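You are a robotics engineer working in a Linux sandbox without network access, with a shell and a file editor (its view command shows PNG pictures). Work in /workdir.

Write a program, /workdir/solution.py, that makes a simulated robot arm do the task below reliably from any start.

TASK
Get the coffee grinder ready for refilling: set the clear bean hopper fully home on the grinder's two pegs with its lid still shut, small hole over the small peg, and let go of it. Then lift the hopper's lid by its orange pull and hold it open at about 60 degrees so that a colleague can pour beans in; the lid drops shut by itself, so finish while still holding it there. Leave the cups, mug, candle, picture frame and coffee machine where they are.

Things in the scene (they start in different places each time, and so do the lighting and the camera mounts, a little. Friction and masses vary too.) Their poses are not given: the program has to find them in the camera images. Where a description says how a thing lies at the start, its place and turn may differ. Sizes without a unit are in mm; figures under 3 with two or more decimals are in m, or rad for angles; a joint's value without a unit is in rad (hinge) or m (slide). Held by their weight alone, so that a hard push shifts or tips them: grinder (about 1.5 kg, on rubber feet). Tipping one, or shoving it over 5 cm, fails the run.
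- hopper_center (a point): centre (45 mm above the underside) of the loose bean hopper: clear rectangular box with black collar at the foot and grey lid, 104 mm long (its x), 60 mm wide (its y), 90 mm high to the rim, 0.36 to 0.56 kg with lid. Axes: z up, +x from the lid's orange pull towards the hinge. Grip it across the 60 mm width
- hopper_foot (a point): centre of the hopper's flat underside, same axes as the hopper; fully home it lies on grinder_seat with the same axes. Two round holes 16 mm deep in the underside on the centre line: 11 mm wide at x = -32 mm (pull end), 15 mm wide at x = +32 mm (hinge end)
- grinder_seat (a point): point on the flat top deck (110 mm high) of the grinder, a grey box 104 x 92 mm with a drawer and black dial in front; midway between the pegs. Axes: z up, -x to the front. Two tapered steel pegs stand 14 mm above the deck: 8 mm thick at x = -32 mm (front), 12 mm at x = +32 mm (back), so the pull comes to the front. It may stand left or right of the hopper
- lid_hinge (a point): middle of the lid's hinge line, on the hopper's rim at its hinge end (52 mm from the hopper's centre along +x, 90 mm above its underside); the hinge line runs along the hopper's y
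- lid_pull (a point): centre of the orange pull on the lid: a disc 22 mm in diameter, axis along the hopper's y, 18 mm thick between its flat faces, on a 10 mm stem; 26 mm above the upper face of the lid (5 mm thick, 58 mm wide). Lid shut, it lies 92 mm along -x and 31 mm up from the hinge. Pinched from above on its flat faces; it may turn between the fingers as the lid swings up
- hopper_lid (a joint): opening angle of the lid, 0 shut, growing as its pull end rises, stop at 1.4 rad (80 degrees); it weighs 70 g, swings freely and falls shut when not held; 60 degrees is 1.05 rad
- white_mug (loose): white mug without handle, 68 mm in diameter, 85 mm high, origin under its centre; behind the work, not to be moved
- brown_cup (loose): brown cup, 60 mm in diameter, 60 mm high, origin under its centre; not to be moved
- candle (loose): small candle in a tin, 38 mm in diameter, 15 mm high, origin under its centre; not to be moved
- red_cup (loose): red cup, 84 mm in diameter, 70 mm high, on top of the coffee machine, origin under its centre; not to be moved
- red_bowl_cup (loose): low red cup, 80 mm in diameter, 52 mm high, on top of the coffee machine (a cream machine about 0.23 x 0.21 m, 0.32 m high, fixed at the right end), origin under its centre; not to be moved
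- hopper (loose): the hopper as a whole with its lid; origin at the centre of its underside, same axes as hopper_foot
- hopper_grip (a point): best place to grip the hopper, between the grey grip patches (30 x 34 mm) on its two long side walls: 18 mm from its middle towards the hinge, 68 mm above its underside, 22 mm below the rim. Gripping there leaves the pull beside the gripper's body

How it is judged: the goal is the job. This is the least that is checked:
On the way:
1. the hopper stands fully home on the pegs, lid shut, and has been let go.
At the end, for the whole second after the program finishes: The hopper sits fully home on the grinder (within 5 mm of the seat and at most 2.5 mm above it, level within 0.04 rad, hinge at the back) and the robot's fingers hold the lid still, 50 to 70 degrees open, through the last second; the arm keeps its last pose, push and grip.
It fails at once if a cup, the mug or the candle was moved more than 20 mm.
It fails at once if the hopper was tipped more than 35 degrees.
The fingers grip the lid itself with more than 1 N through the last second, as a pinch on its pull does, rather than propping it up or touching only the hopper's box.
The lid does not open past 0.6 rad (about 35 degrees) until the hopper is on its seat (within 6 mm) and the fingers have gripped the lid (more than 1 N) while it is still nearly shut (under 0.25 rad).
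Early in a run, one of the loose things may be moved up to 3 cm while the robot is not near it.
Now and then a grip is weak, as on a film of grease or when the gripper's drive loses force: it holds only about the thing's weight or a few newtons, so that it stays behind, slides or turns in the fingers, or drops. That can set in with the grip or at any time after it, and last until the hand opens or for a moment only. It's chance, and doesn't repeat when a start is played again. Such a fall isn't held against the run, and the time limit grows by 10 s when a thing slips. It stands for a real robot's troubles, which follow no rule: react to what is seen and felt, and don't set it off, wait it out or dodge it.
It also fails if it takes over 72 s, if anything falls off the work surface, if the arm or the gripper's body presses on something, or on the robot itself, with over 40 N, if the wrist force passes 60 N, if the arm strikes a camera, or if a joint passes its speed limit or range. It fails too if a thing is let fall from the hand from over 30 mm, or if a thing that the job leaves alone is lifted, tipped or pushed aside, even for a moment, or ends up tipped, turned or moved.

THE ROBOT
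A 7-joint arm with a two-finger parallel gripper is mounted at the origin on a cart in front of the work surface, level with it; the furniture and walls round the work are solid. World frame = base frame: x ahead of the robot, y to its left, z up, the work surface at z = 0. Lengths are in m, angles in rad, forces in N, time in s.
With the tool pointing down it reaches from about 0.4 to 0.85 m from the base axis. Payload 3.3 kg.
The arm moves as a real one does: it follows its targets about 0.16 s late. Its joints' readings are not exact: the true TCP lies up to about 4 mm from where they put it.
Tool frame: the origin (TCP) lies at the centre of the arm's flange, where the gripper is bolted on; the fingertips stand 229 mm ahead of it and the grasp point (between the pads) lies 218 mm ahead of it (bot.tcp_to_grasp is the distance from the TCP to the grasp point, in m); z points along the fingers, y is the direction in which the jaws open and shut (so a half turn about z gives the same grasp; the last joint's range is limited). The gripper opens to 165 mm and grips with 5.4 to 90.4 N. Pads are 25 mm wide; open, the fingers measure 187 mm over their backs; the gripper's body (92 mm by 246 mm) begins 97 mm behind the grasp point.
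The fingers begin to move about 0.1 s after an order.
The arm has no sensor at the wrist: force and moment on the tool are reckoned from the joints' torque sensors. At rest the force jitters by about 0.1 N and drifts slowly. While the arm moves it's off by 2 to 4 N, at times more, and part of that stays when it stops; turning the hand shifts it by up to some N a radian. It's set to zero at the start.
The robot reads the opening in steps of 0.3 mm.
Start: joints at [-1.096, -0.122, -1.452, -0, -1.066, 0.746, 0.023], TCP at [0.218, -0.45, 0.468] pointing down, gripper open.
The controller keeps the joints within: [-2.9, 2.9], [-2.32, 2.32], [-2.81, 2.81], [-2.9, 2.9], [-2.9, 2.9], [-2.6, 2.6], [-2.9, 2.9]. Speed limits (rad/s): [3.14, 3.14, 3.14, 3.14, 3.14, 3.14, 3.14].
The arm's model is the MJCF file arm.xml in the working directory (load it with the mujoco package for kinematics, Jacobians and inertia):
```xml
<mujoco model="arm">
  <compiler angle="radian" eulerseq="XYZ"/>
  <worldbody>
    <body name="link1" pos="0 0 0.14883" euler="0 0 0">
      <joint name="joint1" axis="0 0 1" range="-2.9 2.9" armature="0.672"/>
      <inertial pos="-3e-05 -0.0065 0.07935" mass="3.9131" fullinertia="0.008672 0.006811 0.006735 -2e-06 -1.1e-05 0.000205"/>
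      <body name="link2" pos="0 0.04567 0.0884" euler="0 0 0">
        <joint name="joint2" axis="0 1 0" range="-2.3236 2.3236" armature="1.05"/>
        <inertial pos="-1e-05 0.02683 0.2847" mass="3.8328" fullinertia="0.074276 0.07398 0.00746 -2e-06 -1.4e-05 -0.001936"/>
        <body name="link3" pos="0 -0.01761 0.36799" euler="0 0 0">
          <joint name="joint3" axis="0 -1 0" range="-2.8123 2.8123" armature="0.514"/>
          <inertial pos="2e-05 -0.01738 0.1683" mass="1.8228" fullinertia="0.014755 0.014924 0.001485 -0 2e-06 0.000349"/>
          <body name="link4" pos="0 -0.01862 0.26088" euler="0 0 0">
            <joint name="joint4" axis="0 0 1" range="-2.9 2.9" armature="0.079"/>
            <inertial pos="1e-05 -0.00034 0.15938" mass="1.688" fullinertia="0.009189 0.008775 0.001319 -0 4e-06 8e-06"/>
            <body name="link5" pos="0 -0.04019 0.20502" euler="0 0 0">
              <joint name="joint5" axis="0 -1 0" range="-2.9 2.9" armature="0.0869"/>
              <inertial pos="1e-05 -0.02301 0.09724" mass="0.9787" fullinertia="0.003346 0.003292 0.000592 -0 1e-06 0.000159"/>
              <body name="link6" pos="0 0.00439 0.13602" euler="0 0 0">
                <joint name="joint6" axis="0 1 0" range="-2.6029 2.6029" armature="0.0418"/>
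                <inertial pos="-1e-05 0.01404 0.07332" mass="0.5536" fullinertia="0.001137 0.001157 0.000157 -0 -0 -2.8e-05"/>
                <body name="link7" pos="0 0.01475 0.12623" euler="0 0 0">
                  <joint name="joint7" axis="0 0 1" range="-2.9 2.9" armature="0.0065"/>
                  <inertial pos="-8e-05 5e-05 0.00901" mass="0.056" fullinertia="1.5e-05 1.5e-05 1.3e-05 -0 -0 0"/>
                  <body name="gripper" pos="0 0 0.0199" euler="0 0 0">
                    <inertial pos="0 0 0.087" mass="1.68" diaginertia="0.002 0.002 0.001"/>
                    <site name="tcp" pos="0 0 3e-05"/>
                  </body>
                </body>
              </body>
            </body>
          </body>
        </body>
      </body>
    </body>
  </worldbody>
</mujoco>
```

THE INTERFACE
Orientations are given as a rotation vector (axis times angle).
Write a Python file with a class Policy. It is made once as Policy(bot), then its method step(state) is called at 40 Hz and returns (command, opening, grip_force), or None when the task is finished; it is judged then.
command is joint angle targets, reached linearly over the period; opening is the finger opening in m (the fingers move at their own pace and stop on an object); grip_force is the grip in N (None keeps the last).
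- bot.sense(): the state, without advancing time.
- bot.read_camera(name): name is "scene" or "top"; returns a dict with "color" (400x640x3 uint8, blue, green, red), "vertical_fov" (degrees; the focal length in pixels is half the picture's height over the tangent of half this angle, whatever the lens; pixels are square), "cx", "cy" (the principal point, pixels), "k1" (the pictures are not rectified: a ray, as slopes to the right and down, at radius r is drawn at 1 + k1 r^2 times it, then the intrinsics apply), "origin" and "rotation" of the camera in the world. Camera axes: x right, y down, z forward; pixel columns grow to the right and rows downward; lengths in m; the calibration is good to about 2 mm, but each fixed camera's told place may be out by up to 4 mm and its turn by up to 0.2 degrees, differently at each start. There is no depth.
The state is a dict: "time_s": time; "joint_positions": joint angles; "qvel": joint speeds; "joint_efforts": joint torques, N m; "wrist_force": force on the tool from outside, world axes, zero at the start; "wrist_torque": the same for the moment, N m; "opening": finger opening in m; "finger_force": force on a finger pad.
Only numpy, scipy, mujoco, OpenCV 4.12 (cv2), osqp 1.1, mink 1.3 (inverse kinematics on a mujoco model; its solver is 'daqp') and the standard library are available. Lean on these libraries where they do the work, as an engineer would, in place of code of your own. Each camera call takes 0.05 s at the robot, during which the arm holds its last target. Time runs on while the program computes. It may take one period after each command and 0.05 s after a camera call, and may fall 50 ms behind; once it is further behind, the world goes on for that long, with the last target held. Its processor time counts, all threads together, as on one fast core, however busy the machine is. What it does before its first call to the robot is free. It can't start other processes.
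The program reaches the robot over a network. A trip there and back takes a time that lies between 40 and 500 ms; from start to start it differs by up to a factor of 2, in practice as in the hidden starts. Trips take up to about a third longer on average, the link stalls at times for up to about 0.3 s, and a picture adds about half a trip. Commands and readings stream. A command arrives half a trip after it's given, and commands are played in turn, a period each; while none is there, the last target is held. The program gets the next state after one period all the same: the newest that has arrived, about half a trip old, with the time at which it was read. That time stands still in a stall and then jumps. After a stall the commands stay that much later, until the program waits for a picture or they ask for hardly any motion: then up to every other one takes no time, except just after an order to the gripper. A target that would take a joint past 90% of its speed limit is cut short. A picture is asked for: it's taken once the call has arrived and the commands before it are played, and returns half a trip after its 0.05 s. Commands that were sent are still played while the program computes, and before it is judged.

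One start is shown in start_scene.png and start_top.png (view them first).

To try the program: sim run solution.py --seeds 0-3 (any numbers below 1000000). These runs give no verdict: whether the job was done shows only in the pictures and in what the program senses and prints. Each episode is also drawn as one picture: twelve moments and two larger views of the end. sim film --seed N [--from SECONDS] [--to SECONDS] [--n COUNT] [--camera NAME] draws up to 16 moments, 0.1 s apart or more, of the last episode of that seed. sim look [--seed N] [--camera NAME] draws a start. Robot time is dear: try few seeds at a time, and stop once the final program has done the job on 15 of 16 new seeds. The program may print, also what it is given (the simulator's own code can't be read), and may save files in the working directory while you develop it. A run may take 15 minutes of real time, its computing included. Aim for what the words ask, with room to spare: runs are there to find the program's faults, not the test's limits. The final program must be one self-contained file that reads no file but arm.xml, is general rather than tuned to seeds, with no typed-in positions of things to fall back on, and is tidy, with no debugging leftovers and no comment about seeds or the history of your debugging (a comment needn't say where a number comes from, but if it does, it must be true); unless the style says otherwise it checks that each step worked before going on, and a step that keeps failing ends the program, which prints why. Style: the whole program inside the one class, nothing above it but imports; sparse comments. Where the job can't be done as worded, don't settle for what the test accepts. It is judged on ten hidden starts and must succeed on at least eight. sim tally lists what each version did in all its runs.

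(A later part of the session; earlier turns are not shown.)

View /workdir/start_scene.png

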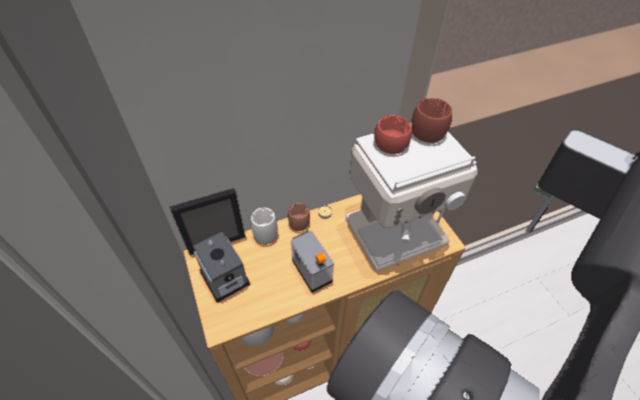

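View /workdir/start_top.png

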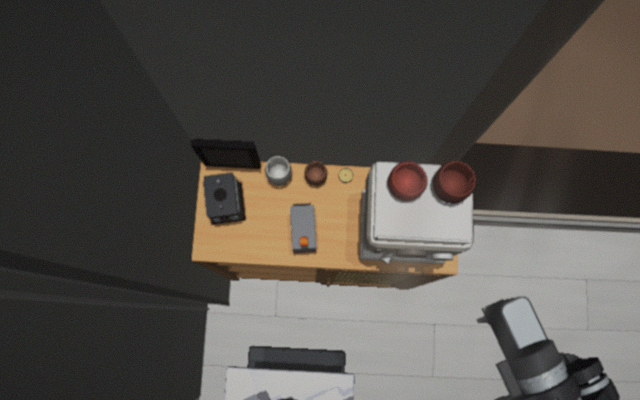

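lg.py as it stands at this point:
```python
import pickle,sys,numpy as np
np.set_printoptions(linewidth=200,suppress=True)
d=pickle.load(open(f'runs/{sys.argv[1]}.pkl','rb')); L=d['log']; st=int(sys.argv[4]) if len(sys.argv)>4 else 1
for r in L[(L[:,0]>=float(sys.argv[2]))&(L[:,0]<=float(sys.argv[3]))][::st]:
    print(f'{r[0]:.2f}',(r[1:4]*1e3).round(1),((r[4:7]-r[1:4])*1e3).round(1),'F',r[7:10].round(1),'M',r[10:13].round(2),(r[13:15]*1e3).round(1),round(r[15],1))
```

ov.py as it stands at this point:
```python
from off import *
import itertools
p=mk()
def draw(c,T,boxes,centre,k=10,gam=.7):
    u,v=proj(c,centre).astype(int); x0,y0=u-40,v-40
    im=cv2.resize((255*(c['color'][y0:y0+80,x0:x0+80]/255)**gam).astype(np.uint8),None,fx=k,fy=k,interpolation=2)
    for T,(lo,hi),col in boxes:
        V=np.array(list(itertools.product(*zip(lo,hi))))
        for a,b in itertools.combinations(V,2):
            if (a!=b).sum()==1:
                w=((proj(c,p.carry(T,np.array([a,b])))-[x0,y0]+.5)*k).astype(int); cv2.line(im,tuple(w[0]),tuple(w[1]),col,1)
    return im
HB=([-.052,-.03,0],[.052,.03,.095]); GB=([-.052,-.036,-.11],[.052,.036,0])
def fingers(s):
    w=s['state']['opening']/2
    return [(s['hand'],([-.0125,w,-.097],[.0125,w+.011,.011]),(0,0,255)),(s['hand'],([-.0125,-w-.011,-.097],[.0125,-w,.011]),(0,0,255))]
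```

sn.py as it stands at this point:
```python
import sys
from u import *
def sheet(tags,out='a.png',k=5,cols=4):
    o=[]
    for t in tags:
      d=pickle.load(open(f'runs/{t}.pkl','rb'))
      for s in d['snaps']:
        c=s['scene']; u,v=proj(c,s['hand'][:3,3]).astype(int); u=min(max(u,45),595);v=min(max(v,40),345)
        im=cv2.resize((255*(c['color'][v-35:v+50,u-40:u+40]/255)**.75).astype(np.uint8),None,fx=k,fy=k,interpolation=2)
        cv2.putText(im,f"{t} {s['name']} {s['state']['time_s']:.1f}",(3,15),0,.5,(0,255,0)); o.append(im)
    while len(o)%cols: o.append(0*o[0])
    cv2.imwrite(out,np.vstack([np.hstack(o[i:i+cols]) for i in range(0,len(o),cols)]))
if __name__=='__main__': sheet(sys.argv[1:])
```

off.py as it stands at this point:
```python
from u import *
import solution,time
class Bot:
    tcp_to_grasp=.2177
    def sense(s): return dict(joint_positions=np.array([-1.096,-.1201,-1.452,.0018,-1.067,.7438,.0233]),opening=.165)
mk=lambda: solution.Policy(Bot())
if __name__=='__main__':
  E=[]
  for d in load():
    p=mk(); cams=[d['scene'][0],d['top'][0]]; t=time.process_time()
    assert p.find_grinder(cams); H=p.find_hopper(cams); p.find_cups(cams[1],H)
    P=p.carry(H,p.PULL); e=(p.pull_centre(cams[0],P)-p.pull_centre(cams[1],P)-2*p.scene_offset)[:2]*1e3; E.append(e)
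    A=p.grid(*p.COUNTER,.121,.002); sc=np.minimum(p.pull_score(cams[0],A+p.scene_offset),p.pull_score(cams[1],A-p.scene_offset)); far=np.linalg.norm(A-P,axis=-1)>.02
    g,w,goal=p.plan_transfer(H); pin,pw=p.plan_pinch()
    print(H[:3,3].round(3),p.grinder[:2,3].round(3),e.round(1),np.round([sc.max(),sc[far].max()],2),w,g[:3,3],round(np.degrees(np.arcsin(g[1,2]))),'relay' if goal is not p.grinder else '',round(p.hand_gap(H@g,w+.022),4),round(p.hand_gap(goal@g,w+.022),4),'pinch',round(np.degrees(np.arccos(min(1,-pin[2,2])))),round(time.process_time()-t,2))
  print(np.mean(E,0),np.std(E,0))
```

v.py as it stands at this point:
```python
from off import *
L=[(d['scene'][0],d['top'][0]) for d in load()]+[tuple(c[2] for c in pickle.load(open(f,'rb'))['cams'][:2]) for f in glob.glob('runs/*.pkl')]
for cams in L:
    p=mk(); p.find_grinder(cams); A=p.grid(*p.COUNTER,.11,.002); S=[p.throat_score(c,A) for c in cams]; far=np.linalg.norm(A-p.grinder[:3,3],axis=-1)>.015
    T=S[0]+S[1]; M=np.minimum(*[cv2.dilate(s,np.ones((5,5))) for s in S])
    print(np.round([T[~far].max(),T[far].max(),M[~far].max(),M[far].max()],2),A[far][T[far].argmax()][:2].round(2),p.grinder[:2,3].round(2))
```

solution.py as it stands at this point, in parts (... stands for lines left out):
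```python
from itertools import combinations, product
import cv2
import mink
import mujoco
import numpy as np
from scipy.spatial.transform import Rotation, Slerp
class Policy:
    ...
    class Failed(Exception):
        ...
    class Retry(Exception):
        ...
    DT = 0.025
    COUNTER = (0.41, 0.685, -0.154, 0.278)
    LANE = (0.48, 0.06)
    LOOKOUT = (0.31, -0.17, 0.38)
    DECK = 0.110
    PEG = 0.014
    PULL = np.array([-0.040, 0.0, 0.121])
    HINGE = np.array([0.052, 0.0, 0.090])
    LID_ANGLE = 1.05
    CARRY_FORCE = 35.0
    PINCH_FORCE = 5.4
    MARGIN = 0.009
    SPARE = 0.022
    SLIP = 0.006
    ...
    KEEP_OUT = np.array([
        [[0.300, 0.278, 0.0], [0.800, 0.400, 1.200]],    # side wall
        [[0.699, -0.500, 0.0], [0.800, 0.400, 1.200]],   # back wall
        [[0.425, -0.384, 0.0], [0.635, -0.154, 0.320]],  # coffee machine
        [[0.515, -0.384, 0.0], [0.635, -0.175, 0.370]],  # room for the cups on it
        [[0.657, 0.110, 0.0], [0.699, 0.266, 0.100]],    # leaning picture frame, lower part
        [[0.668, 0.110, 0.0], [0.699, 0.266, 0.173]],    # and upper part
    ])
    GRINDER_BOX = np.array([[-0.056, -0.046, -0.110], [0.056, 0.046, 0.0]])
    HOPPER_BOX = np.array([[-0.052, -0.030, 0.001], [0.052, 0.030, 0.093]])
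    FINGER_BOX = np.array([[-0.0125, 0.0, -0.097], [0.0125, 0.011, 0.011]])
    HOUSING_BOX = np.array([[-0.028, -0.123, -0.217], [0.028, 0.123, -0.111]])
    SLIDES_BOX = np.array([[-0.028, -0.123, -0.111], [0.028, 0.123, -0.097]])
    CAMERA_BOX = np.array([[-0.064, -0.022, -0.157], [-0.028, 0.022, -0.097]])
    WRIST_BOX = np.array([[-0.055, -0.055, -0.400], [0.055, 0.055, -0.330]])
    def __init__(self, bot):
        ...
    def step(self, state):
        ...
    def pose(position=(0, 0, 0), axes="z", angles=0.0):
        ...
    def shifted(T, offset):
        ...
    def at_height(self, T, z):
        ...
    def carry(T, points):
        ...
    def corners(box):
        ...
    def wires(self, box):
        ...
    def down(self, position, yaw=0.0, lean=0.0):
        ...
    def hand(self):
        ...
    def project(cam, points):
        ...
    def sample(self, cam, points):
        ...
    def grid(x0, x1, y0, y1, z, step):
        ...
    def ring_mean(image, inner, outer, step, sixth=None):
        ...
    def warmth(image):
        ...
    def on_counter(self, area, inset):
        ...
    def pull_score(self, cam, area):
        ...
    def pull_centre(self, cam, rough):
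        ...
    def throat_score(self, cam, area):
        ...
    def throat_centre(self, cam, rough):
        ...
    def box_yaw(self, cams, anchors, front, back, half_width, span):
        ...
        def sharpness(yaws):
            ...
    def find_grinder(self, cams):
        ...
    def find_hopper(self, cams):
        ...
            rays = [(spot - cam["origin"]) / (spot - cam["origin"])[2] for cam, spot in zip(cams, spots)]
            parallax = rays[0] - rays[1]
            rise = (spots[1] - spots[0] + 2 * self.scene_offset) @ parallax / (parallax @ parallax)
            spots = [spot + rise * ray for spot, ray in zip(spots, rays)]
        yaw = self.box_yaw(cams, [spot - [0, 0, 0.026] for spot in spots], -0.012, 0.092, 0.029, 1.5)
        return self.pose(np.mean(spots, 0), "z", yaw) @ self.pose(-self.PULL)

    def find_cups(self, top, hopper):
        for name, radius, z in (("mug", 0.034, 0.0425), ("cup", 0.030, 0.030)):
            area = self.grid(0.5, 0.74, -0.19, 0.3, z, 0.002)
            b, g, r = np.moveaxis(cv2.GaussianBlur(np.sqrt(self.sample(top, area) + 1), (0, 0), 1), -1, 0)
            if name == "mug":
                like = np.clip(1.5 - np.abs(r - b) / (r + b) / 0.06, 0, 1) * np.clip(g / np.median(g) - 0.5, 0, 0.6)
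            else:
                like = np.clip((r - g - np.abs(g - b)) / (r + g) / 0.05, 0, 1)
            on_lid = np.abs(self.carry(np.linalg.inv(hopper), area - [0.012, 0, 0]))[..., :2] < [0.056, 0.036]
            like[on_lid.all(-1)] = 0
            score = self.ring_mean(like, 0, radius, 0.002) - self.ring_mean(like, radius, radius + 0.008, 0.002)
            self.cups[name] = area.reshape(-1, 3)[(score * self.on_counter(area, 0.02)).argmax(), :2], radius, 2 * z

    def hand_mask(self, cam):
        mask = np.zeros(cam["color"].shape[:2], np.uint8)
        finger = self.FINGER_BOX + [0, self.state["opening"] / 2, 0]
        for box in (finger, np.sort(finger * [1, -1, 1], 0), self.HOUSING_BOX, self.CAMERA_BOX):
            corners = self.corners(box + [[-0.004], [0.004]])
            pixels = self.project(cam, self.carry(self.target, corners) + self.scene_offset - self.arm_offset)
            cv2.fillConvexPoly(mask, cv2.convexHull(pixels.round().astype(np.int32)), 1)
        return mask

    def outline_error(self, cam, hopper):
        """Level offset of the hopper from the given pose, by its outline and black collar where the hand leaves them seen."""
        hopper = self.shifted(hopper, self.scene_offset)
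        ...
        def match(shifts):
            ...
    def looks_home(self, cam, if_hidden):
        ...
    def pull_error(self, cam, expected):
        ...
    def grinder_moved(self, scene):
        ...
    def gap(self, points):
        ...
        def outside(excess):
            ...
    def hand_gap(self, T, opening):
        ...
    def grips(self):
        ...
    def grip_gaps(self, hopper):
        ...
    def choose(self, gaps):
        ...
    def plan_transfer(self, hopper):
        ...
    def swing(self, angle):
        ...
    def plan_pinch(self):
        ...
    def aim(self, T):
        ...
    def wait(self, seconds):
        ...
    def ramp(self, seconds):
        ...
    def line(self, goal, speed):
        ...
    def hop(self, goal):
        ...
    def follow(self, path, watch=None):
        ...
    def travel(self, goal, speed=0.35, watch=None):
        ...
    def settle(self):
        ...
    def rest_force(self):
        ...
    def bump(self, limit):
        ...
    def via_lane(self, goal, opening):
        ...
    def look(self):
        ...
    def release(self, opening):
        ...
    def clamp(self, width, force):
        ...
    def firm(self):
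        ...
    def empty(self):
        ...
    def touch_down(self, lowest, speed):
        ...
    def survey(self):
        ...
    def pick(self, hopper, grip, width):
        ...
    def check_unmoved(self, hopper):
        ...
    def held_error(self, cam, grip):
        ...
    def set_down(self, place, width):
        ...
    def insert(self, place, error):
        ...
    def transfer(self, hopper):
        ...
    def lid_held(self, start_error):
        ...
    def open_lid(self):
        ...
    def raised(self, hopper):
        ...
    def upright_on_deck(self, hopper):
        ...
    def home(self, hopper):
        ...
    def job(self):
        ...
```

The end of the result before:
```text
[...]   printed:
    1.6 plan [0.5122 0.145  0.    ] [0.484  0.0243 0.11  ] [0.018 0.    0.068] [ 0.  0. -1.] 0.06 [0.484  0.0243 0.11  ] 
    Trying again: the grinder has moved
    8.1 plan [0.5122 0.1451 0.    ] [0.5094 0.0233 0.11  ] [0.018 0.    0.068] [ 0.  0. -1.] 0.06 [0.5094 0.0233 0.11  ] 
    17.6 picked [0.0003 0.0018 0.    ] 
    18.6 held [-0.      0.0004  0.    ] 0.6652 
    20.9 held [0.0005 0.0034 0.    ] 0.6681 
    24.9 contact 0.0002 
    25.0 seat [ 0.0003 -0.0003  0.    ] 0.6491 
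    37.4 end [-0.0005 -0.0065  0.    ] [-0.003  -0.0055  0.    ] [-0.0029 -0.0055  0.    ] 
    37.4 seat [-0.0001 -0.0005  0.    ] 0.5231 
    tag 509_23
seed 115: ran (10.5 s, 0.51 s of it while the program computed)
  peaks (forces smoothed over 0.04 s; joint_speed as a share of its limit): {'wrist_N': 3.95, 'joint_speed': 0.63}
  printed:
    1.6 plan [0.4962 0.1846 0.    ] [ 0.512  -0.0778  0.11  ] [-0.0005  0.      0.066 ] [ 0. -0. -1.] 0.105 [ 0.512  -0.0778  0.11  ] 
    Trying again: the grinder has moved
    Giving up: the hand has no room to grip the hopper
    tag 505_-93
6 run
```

```bash
cd /workdir; python lg.py 471_-77 13.2 14.7 2; python - <<'E'
from ov import *
d=pickle.load(open('runs/505_-93.pkl','rb')); cams=[c[2] for c in d['cams'][-2:]]; p.find_grinder(cams); H=p.find_hopper(cams); p.find_cups(cams[1],H)
print(p.grinder.round(3),H.round(3)); print(p.grip_gaps(H).round(3),p.grip_gaps(p.grinder).round(3))
from sn import sheet
sheet([f[5:-4] for f in glob.glob('runs/553_17*')],k=6)
d=pickle.load(open('runs/471_-77.pkl','rb')); cams=[c[2] for c in d['cams'][:2]]; p.find_grinder(cams); H=p.find_hopper(cams); print(H.round(3),p.scene_offset)
for n,t,c,T in d['cams'][5:9]:
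    p.target=T;p.state['opening']=.127; print(n,t,T[:3,3],p.outline_error(c,H) if n=='scene' else '')
E
sim film --seed 110 --from 14.0 --to 14.6 --n 4
```

View /workdir/a.png

```text
13.20 [562.9 167.9 118. ] [-0.   0.  -1.7] F [-0.5  0.6  0.3] M [-0.07 -0.13  0.12] [127.1 127. ] 0.0
13.25 [562.8 167.9 117.9] [-0.   0.1 -2.7] F [-0.6  0.4  0.3] M [-0.04 -0.13  0.11] [127.1 127. ] 0.0
13.30 [562.9 167.9 117.8] [-0.1  0.1 -3.9] F [-0.7  0.4  0.4] M [-0.03 -0.14  0.1 ] [127.1 127. ] 0.0
13.35 [562.9 167.9 117.5] [-0.1  0.  -5.2] F [-0.7  0.2  0.6] M [ 0.03 -0.17  0.1 ] [127.1 127. ] 0.0
13.40 [563.  167.9 116.9] [-0.2  0.  -6.5] F [-0.5 -0.4  0.3] M [ 0.13 -0.09 -0.  ] [127.1 127. ] 0.0
13.46 [563. 168. 116.] [-0.1 -0.  -7.6] F [-0.7 -0.1  0.9] M [ 0.1  -0.17  0.04] [127.1 127. ] 0.0
13.50 [562.9 167.9 115. ] [-0.1  0.  -8.9] F [-0.6  0.1  0.9] M [ 0.07 -0.17  0.06] [127.1 127. ] 0.0
13.55 [562.9 167.9 113.6] [-0.1  0.  -9.9] F [-0.1  0.7  1. ] M [-0.01 -0.09  0.07] [127.1 127. ] 0.0
13.61 [562.9 167.9 111.7] [ -0.1   0.  -10.4] F [ 0.  -0.4  1. ] M [ 0.16 -0.06 -0.05] [127.1 127. ] 0.0
13.65 [562.9 167.9 110.1] [ -0.1   0.  -11.4] F [ 0.1 -0.8  0.5] M [ 0.17 -0.01 -0.08] [127.1 127. ] 0.0
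13.71 [562.9 167.9 107.7] [ -0.    0.  -11.4] F [-0.2 -0.6  0.3] M [ 0.14 -0.06 -0.03] [127.1 127. ] 0.0
13.75 [562.8 167.9 105.8] [ -0.    0.  -11.9] F [-0.3 -0.6 -0.2] M [ 0.08 -0.02 -0.02] [127.1 127. ] 0.0
13.80 [562.8 167.9 103.4] [  0.    0.  -11.8] F [ 0.1 -1.1 -0.9] M [ 0.12  0.1  -0.09] [127.1 127. ] 0.0
13.86 [562.8 167.9 100.6] [ -0.    0.1 -11.1] F [-0.   0.3 -1.1] M [-0.13  0.08  0.04] [127.1 127. ] 0.0
13.91 [562.8 167.9  98.2] [ -0.    0.1 -10.5] F [ 0.   0.6 -1.8] M [-0.23  0.16  0.05] [127.1 127. ] 0.0
13.96 [562.8 167.9  95.8] [ 0.1  0.1 -9.7] F [-0.4  0.5 -0.7] M [-0.11 -0.02  0.06] [127.1 127. ] 0.0
14.00 [562.7 167.9  93.8] [ 0.1  0.1 -9.1] F [-0.2 -0.5 -0.8] M [ 0.04  0.03 -0.02] [127.1 127. ] 0.0
14.06 [562.7 167.9  91.3] [ 0.1  0.1 -7.6] F [-0.3 -0.3 -0.6] M [ 0.02 -0.01  0.  ] [127.1 127. ] 0.0
14.11 [562.8 167.8  89.3] [ 0.   0.1 -6.4] F [-2.1 -0.6  2. ] M [-0.01 -0.37  0.03] [127.1 127. ] 2.5
14.16 [562.9 168.   89. ] [-0.1 -0.  -5.9] F [-5.3 -0.1 11.7] M [ 0.07 -0.63  0.05] [127.1 127. ] 5.9
14.20 [563.  168.   88.9] [-0.2 -0.  -4.8] F [-7.2 -0.6 14.8] M [-0.05 -0.61  0.05] [127.1 127. ] 7.6
14.25 [563.2 168.2  88.8] [-0.3 -0.2 -2.1] F [-9.7 -0.5 18.7] M [-0.01 -0.6   0.01] [126.8 127. ] 9.9
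14.30 [563.3 168.2  88.7] [-0.4 -0.3  2.5] F [-11.2  -1.   21. ] M [-0.04 -0.68  0.01] [126.8 127. ] 11.0
14.35 [563.3 168.3  88.6] [-0.5 -0.3  9.2] F [-11.2  -1.1  21.1] M [-0.06 -0.64 -0.03] [126.8 127. ] 10.9
14.41 [563.3 168.2  88.7] [-0.5 -0.3 18.1] F [-10.7  -1.1  19.6] M [-0.03 -0.62 -0.01] [126.8 127. ] 10.2
14.45 [563.2 168.2  88.8] [-0.4 -0.3 29.1] F [-8.  -0.6 13.8] M [ 0.09 -0.51  0.04] [126.8 127. ] 7.3
14.50 [562.8 168.1  89.4] [ 0.  -0.1 41.6] F [-1.1 -1.1  0.8] M [ 0.07 -0.07 -0.05] [126.8 127. ] 0.9
14.55 [562.4 167.9  91.1] [ 0.4  0.1 54.5] F [ 1.8 -0.8 -3.4] M [ 0.19  0.02 -0.15] [127.1 127. ] 0.0
14.60 [561.2 167.4  96.3] [ 1.6  0.6 65.1] F [ 0.6 -0.6 -3.2] M [ 0.04  0.22 -0.11] [127.1 127. ] 0.0
14.66 [560.4 167.1 106.8] [ 2.4  0.9 71.2] F [ 0.   0.1 -1.8] M [-0.01  0.08 -0.01] [127.1 127. ] 0.0
14.70 [560.5 167.  116.5] [ 2.3  0.9 78.4] F [-0.8  1.4 -1.7] M [-0.29  0.    0.18] [127.1 127. ] 0.0
[[ 0.987 -0.158  0.     0.505]
 [ 0.158  0.987  0.    -0.093]
 [ 0.     0.     1.     0.11 ]
 [ 0.     0.     0.     1.   ]] [[ 0.993 -0.12   0.     0.496]
 [ 0.12   0.993  0.     0.185]
 [ 0.     0.     1.     0.   ]
 [ 0.     0.     0.     1.   ]]
[-0.033 -0.034 -0.031  0.032  0.045 -0.007  0.044 -0.045  0.043 -0.061
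  0.032  0.046 -0.007  0.044 -0.045  0.043 -0.061  0.032  0.046 -0.007
  0.045 -0.045  0.043 -0.061] [-0.045 -0.045 -0.045 -0.006 -0.018  0.004 -0.03   0.014 -0.04   0.025
 -0.006 -0.018  0.004 -0.028  0.014 -0.038  0.025 -0.006 -0.017  0.004
 -0.027  0.014 -0.037  0.025]
picture: /workdir/pics/part_2_110.png
Traceback (most recent call last):
  File "<stdin>", line 5, in <module>
  File "/workdir/sn.py", line 12, in sheet
    cv2.imwrite(out,np.vstack([np.hstack(o[i:i+cols]) for i in range(0,len(o),cols)]))
                    ~~~~~~~~~^^^^^^^^^^^^^^^^^^^^^^^^^^^^^^^^^^^^^^^^^^^^^^^^^^^^^^^^
ValueError: need at least one array to concatenate
```

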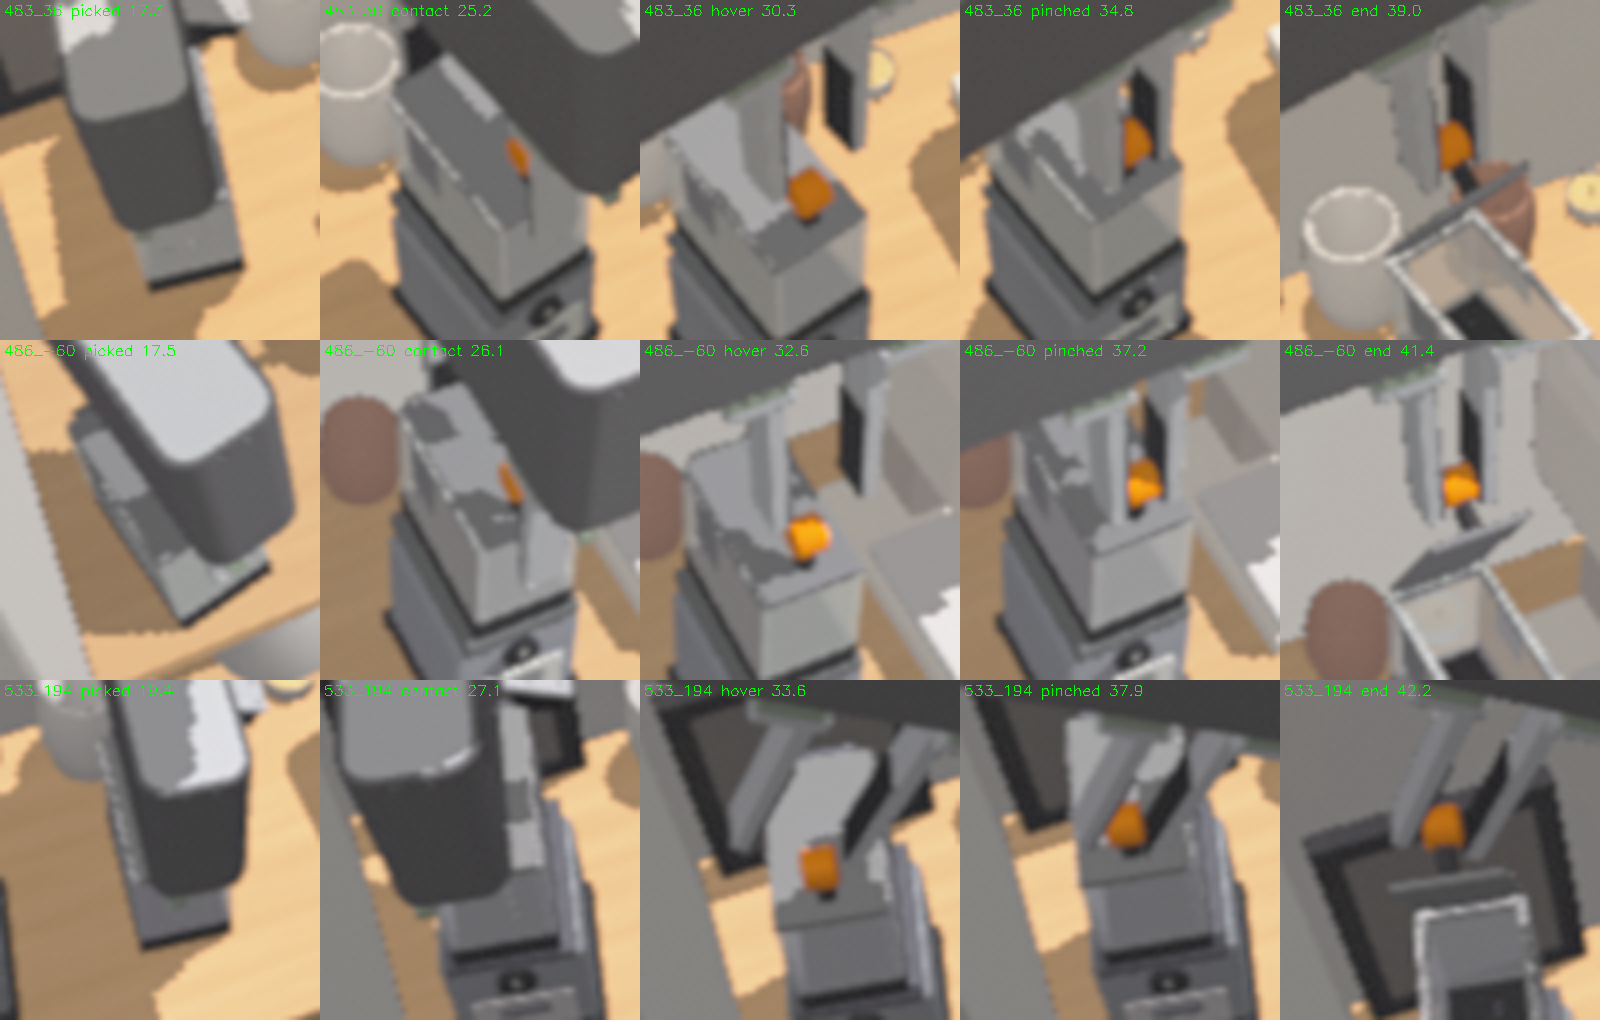

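```bash
cd /workdir; cat > v.py <<'E'
from ov import *
D=load(); o=[]
# frame: average over starts on vertical planes, both cameras
for n in ('scene','top'):
    r=[]
    for x in (.66,.68):
        g=p.grid(-.03,.24,.09,.29,0,.0005); P=np.stack([0*g[...,0]+x,g[...,1],g[...,0]],-1)[::-1,::-1]
        im=np.mean([p.sample(d[n][0],P) for d in D],0); im=np.clip(255*(im/255)**.5*1.3,0,255).astype(np.uint8).copy()
        for z in range(0,240,20): cv2.line(im,(0,480-2*z),(200,480-2*z),(0,255,0)); cv2.putText(im,str(z),(0,478-2*z),0,.4,(0,255,0))
        r.append(im)
    o.append(np.hstack(r))
cv2.imwrite('a.png',np.hstack(o))
d=pickle.load(open('runs/509_23.pkl','rb')); s=[s for s in d['snaps'] if s['name']=='hover'][-1]; o=[]
for f in ('509_23','517_152'):
  d=pickle.load(open(f'runs/{f}.pkl','rb')); s=[s for s in d['snaps'] if s['name']=='hover'][-1]
  g=p.grid(-.16,.03,-.14,.14,0,.0004); T=p.shifted(s['hand'],d['off'])
  im=p.sample(s['scene'],p.carry(T,np.stack([0*g[...,0]+.0125,g[...,1],g[...,0]],-1)))[:,::-1]; im=np.clip(255*(im/255)**.6,0,255).astype(np.uint8).copy()
  for z in (-.111,-.097,-.083,.011): v=int((z+.16)/.0004); cv2.line(im,(0,v),(300,v),(0,255,0))
  w=s['state']['opening']/2
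  for y in (w,w+.011,w+.041,.123): u=int((.14-y)/.0004); cv2.line(im,(u,0),(u,500),(0,0,255))
  o.append(im)
cv2.imwrite('b.png',np.hstack(o))
d=pickle.load(open('runs/471_-77.pkl','rb')); cams=[c[2] for c in d['cams'][:2]]; p.find_grinder(cams); H=p.find_hopper(cams); print(H.round(3),p.scene_offset)
E
python v.py; ls runs
```

View /workdir/a.png

View /workdir/b.png

View /workdir/pics/part_2_110.png

```text
[[ 0.972 -0.237  0.     0.563]
 [ 0.237  0.972  0.     0.168]
 [ 0.     0.     1.     0.   ]
 [ 0.     0.     0.     1.   ]] [ 3.28525230e-03  4.75415572e-04 -5.12090370e-15]
471_-77.pkl
490_123.pkl
494_11.pkl
505_-93.pkl
505_166.pkl
509_23.pkl
517_152.pkl
518_156.pkl
523_188.pkl
543_-46.pkl
561_144.pkl
```

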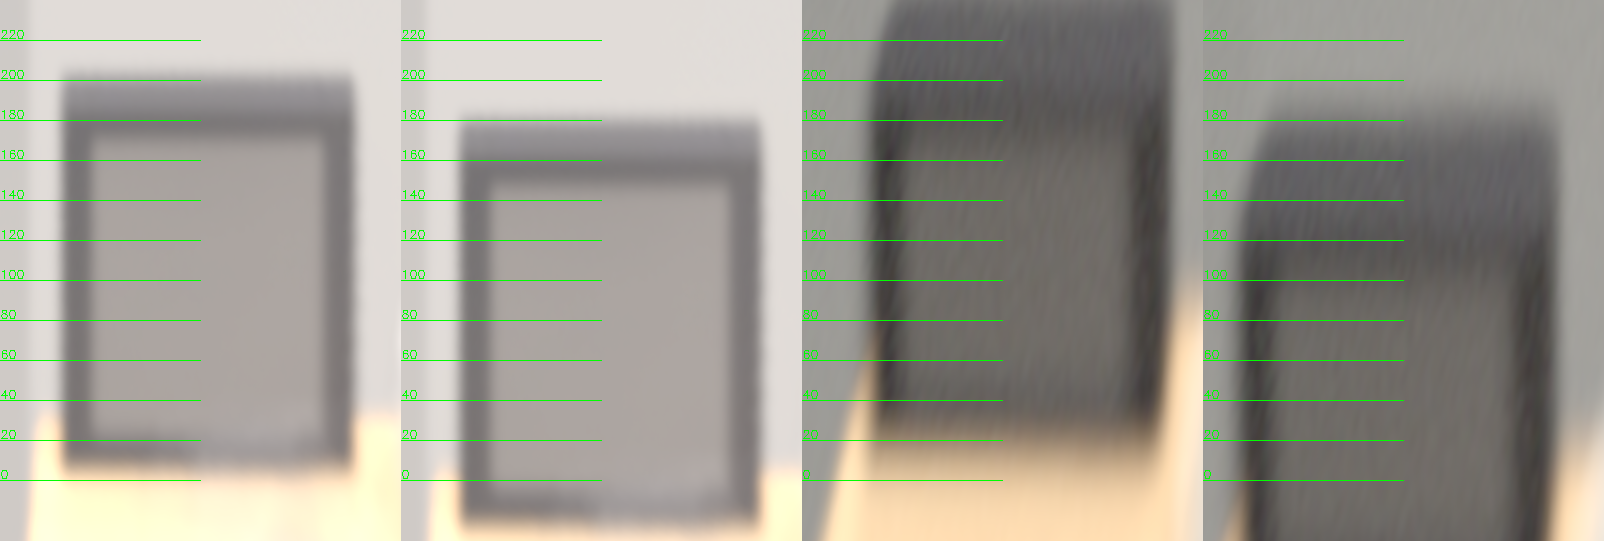

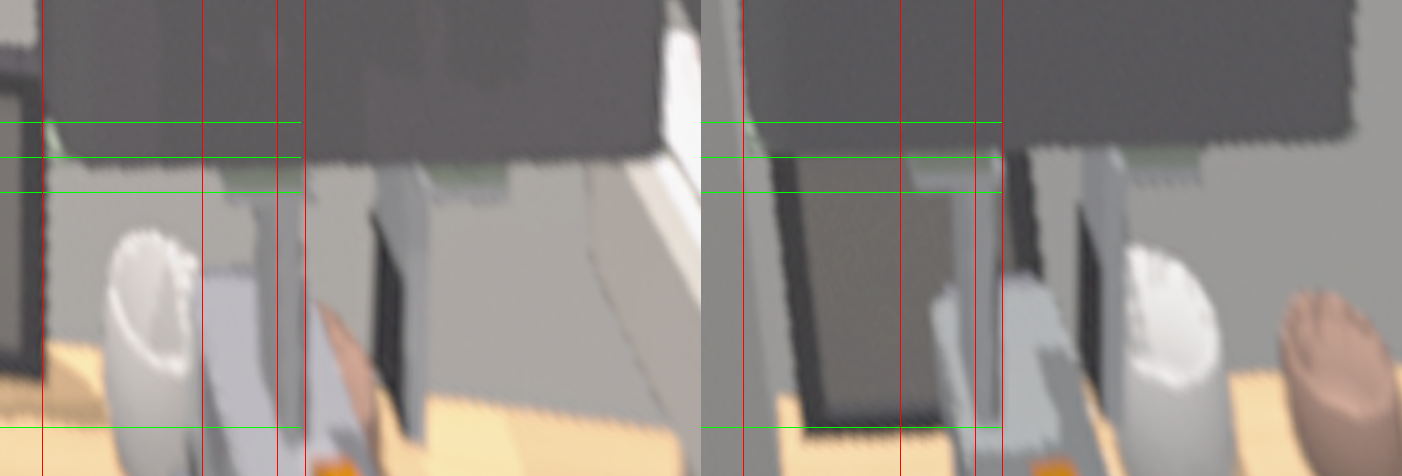

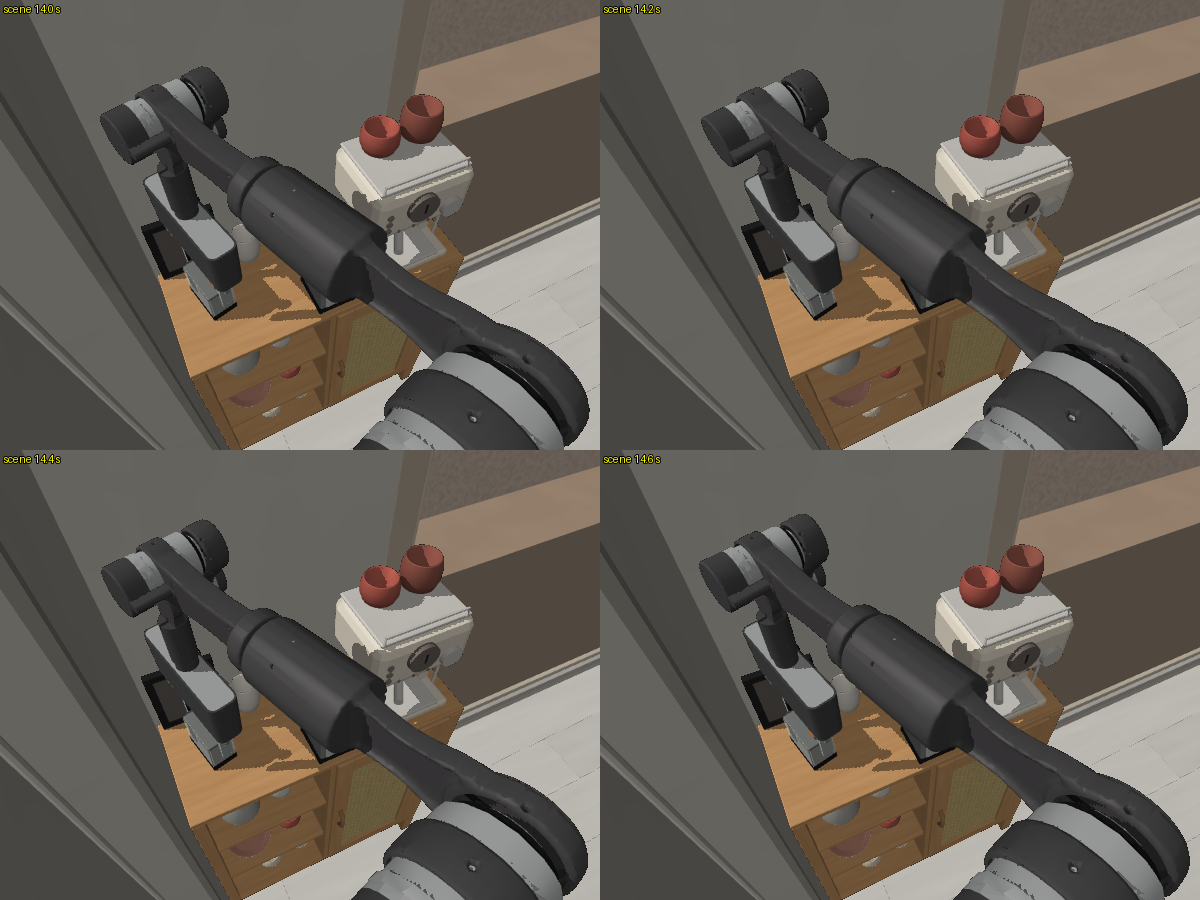

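```bash
cd /workdir; python - <<'E'
from ov import *
d=pickle.load(open('runs/505_-93.pkl','rb')); cams=[c[2] for c in d['cams'][-2:]]; p.find_grinder(cams); H=p.find_hopper(cams); p.find_cups(cams[1],H)
print(p.cups); 
for y in (0,.06,.1): S=p.pose([.5,y,0]); print(p.gap(p.carry(S,p.wires(p.HOPPER_BOX))),p.grip_gaps(S).round(3))
try: print(p.plan_transfer(H))
except Exception as e: print(repr(e))
E
sed -n '/def grips/,/def swing/p' solution.py
```

```text
{'mug': (array([0.652, 0.048]), 0.034, 0.085), 'cup': (array([0.508, 0.09 ]), 0.03, 0.06)}
0.009019300868003207 [-0.008 -0.009 -0.006  0.028  0.024  0.027  0.02   0.027  0.015  0.026
  0.028  0.025  0.027  0.021  0.027  0.017  0.026  0.028  0.026  0.027
  0.023  0.027  0.019  0.026]
-0.029428571428571443 [-0.003 -0.003 -0.003  0.028  0.027  0.028  0.027  0.028  0.027  0.028
  0.028  0.028  0.028  0.028  0.029  0.028  0.029  0.03   0.03   0.03
  0.03   0.03   0.031  0.03 ]
-0.009991838399986505 [0.001 0.001 0.001 0.025 0.025 0.025 0.025 0.025 0.025 0.007 0.025 0.025
 0.025 0.025 0.025 0.025 0.007 0.027 0.027 0.028 0.026 0.028 0.026 0.007]
Failed('the hand has no room to grip the hopper')
    def grips(self):
        """(hand pose on the hopper, width between the pads), best first.

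        The hand is too long to grip across the width beside the wall or the machine; there it takes the two ends.
        """
        across = [(self.down([x, 0, 0.068]), 0.060) for x in (0.008, 0.018, -0.005)]
        along = [(self.down([-0.0005, 0, z], -np.pi / 2, lean), 0.105)
                 for z in (0.066, 0.074, 0.082) for lean in (0, 0.1, -0.1, 0.2, -0.2, 0.3, -0.3)]
        return across + along

    def grip_gaps(self, hopper):
        return np.array([self.hand_gap(hopper @ grip, width + self.SPARE) for grip, width in self.grips()])

    def choose(self, gaps):
        """The first option with a full margin, or else the roomiest."""
        return int(np.minimum(gaps, self.MARGIN).argmax())

    def plan_transfer(self, hopper):
        """A grip, and where to take the hopper with it: the grinder, or a free spot to change grips."""
        here, there = self.grip_gaps(hopper), self.grip_gaps(self.grinder)
        gaps, goal = np.minimum(here, there), self.grinder
        needed = min(here.max(), there.max(), self.MARGIN) - 0.002
        if gaps.max() < needed or self.raised(hopper):
            front, _, right, left = self.COUNTER
            spots = self.grid(front + 0.07, front + 0.11, right, left, 0, 0.02).reshape(-1, 3)
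            for spot in map(self.pose, spots[np.linalg.norm(spots - hopper[:3, 3], axis=1).argsort()]):
                if self.gap(self.carry(spot, self.wires(self.HOPPER_BOX))) > 0.025:
                    between = self.grip_gaps(spot)
                    if min(np.minimum(here, between).max(), np.minimum(between, there).max()) >= needed:
                        gaps, goal = np.minimum(here, between), spot
                        break
        if gaps.max() < 0.002:
            raise self.Failed("the hand has no room to grip the hopper")
        return *self.grips()[self.choose(gaps)], goal

    def swing(self, angle):
```

```bash
cd /workdir; python - <<'E'
s=open('solution.py').read()
i=s.index("    def find_cups"); j=s.index("    def hand_mask")
s=s[:i]+'''    def find_cups(self, top, hopper):
        """The mug is paler and greyer than the wood, the cup redder."""
        for name, radius, z in (("mug", 0.034, 0.0425), ("cup", 0.030, 0.030)):
            area = self.grid(0.45, 0.74, -0.19, 0.3, z, 0.002)
            b, g, r = np.moveaxis(cv2.GaussianBlur(np.sqrt(self.sample(top, area) + 1), (0, 0), 1.5), -1, 0)
            counter = self.on_counter(area, 0.02)
            if name == "mug":
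                warm = (r - b) / (r + b)
                like = np.clip(1.6 - 2 * warm / np.median(warm[counter]), 0, 1) * np.clip(g / np.median(g) - 0.5, 0, 0.6)
            else:
                hue = (r - g) / (np.abs(r - b) + 0.3)
                like = np.clip((hue - np.median(hue[counter])) / 0.15 - 0.5, 0, 1) * np.clip(20 * (r - b) / (r + b) - 1, 0, 1)
            for thing, half in ((hopper, [0.056, 0.036]), (self.grinder, [0.056, 0.046])):
                local = self.carry(np.linalg.inv(thing), area - [0.012, 0, 0])
                like[(np.abs(local[..., :2]) < half).all(-1)] = 0
            score = self.ring_mean(like, 0, radius, 0.002) - self.ring_mean(like, radius, radius + 0.008, 0.002)
            self.dbg = getattr(self, 'dbg', []) + [(score * counter, area)]
            self.cups[name] = area.reshape(-1, 3)[(score * counter).argmax(), :2], radius, 2 * z

'''+s[j:]
open('solution.py','w').write(s)
E
cat > cups.py <<'E'
from off import *
L=[(d['scene'][0],d['top'][0]) for d in load()]+[tuple(c[2] for c in pickle.load(open(f,'rb'))['cams'][:2]) for f in sorted(glob.glob('runs/*.pkl'))]
o=[]
for cams in L:
    p=mk(); p.find_grinder(cams); H=p.find_hopper(cams); p.find_cups(cams[1],H); r=[]
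    im=rect(cams[1],.035,.38,.72,-.2,.32,.002)
    for (c,rad,h),(sc,A) in zip(p.cups.values(),p.dbg):
        r+=[*c,sc.max(),sc[np.linalg.norm(A[...,:2]-c,axis=-1)>.04].max()]; cv2.circle(im,(int((.32-c[1])/.002),int((.72-c[0])/.002)),int(rad/.002),(255,0,0))
    print(np.round(r,3)); o.append(im)
while len(o)%6: o.append(0*o[0])
cv2.imwrite('b.png',np.vstack([np.hstack(o[i:i+6]) for i in range(0,len(o),6)]))
E
python cups.py
```

View /workdir/b.png

```text
[ 0.642  0.066  0.346  0.066  0.65  -0.034  0.51   0.003]
[ 0.652  0.058  0.306  0.07   0.656 -0.036  0.634  0.002]
[ 0.65   0.06   0.302  0.061  0.652 -0.032  0.627  0.001]
[ 0.652  0.058  0.37   0.067  0.652 -0.028  0.723  0.183]
[ 0.65   0.046  0.338  0.115  0.658 -0.028  0.78   0.017]
[ 0.648  0.064  0.36   0.053  0.648 -0.026  0.772  0.071]
[ 0.656  0.054  0.367  0.028  0.654 -0.034  0.644  0.003]
[ 0.638  0.052  0.339  0.079  0.644 -0.044  0.623  0.003]
[ 0.66   0.058  0.309  0.056  0.66  -0.024  0.734  0.001]
[ 0.648  0.064  0.35   0.144  0.654 -0.026  0.525  0.001]
[ 0.652  0.05   0.364  0.065  0.648 -0.03   0.701  0.148]
[ 0.642  0.064  0.351  0.065  0.652 -0.032  0.643  0.   ]
[ 0.65   0.052  0.333  0.039  0.654 -0.028  0.529  0.   ]
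[ 0.656  0.048  0.341  0.068  0.65  -0.034  0.744  0.014]
[ 0.654  0.066  0.35   0.116  0.654 -0.042  0.757  0.169]
[ 0.646  0.056  0.327  0.04   0.654 -0.022  0.594  0.   ]
[ 0.65   0.07   0.34   0.057  0.654 -0.024  0.576  0.002]
[ 0.644  0.052  0.335  0.038  0.652 -0.028  0.355  0.005]
[ 0.65   0.046  0.336  0.025  0.652 -0.03   0.804  0.002]
[ 0.642  0.054  0.319  0.098  0.646 -0.048  0.461  0.001]
[ 0.652  0.054  0.344  0.068  0.656 -0.024  0.536  0.   ]
[ 0.652  0.056  0.357  0.047  0.65  -0.042  0.785  0.026]
[ 0.646  0.05   0.335  0.069  0.652 -0.042  0.474  0.002]
[ 0.642  0.058  0.326  0.043  0.648 -0.038  0.655  0.001]
[ 0.64   0.06   0.307  0.097  0.65  -0.042  0.351  0.004]
[ 0.652  0.068  0.364  0.055  0.648 -0.022  0.566  0.509]
[ 0.648  0.052  0.329  0.026  0.656 -0.04   0.617  0.005]
[ 0.636  0.054  0.344  0.323  0.644 -0.036  0.505  0.   ]
[ 0.45  -0.132  0.321  0.274  0.656 -0.024  0.537  0.   ]
[ 0.648  0.062  0.352  0.237  0.65  -0.026  0.752  0.002]
[0.652 0.048 0.343 0.251 0.51  0.09  0.686 0.022]
[ 0.642  0.048  0.324  0.27   0.65  -0.04   0.487  0.001]
[ 0.644  0.048  0.357  0.347  0.644 -0.042  0.732  0.171]
[ 0.658  0.058  0.334  0.299  0.654 -0.038  0.626  0.004]
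[ 0.646  0.06   0.337  0.238  0.652 -0.04   0.515  0.   ]
[ 0.658  0.064  0.328  0.23   0.654 -0.032  0.819  0.   ]
[ 0.656  0.066  0.342  0.254  0.656 -0.03   0.835  0.   ]
[ 0.64   0.046  0.333  0.234  0.648 -0.04   0.699  0.   ]
```

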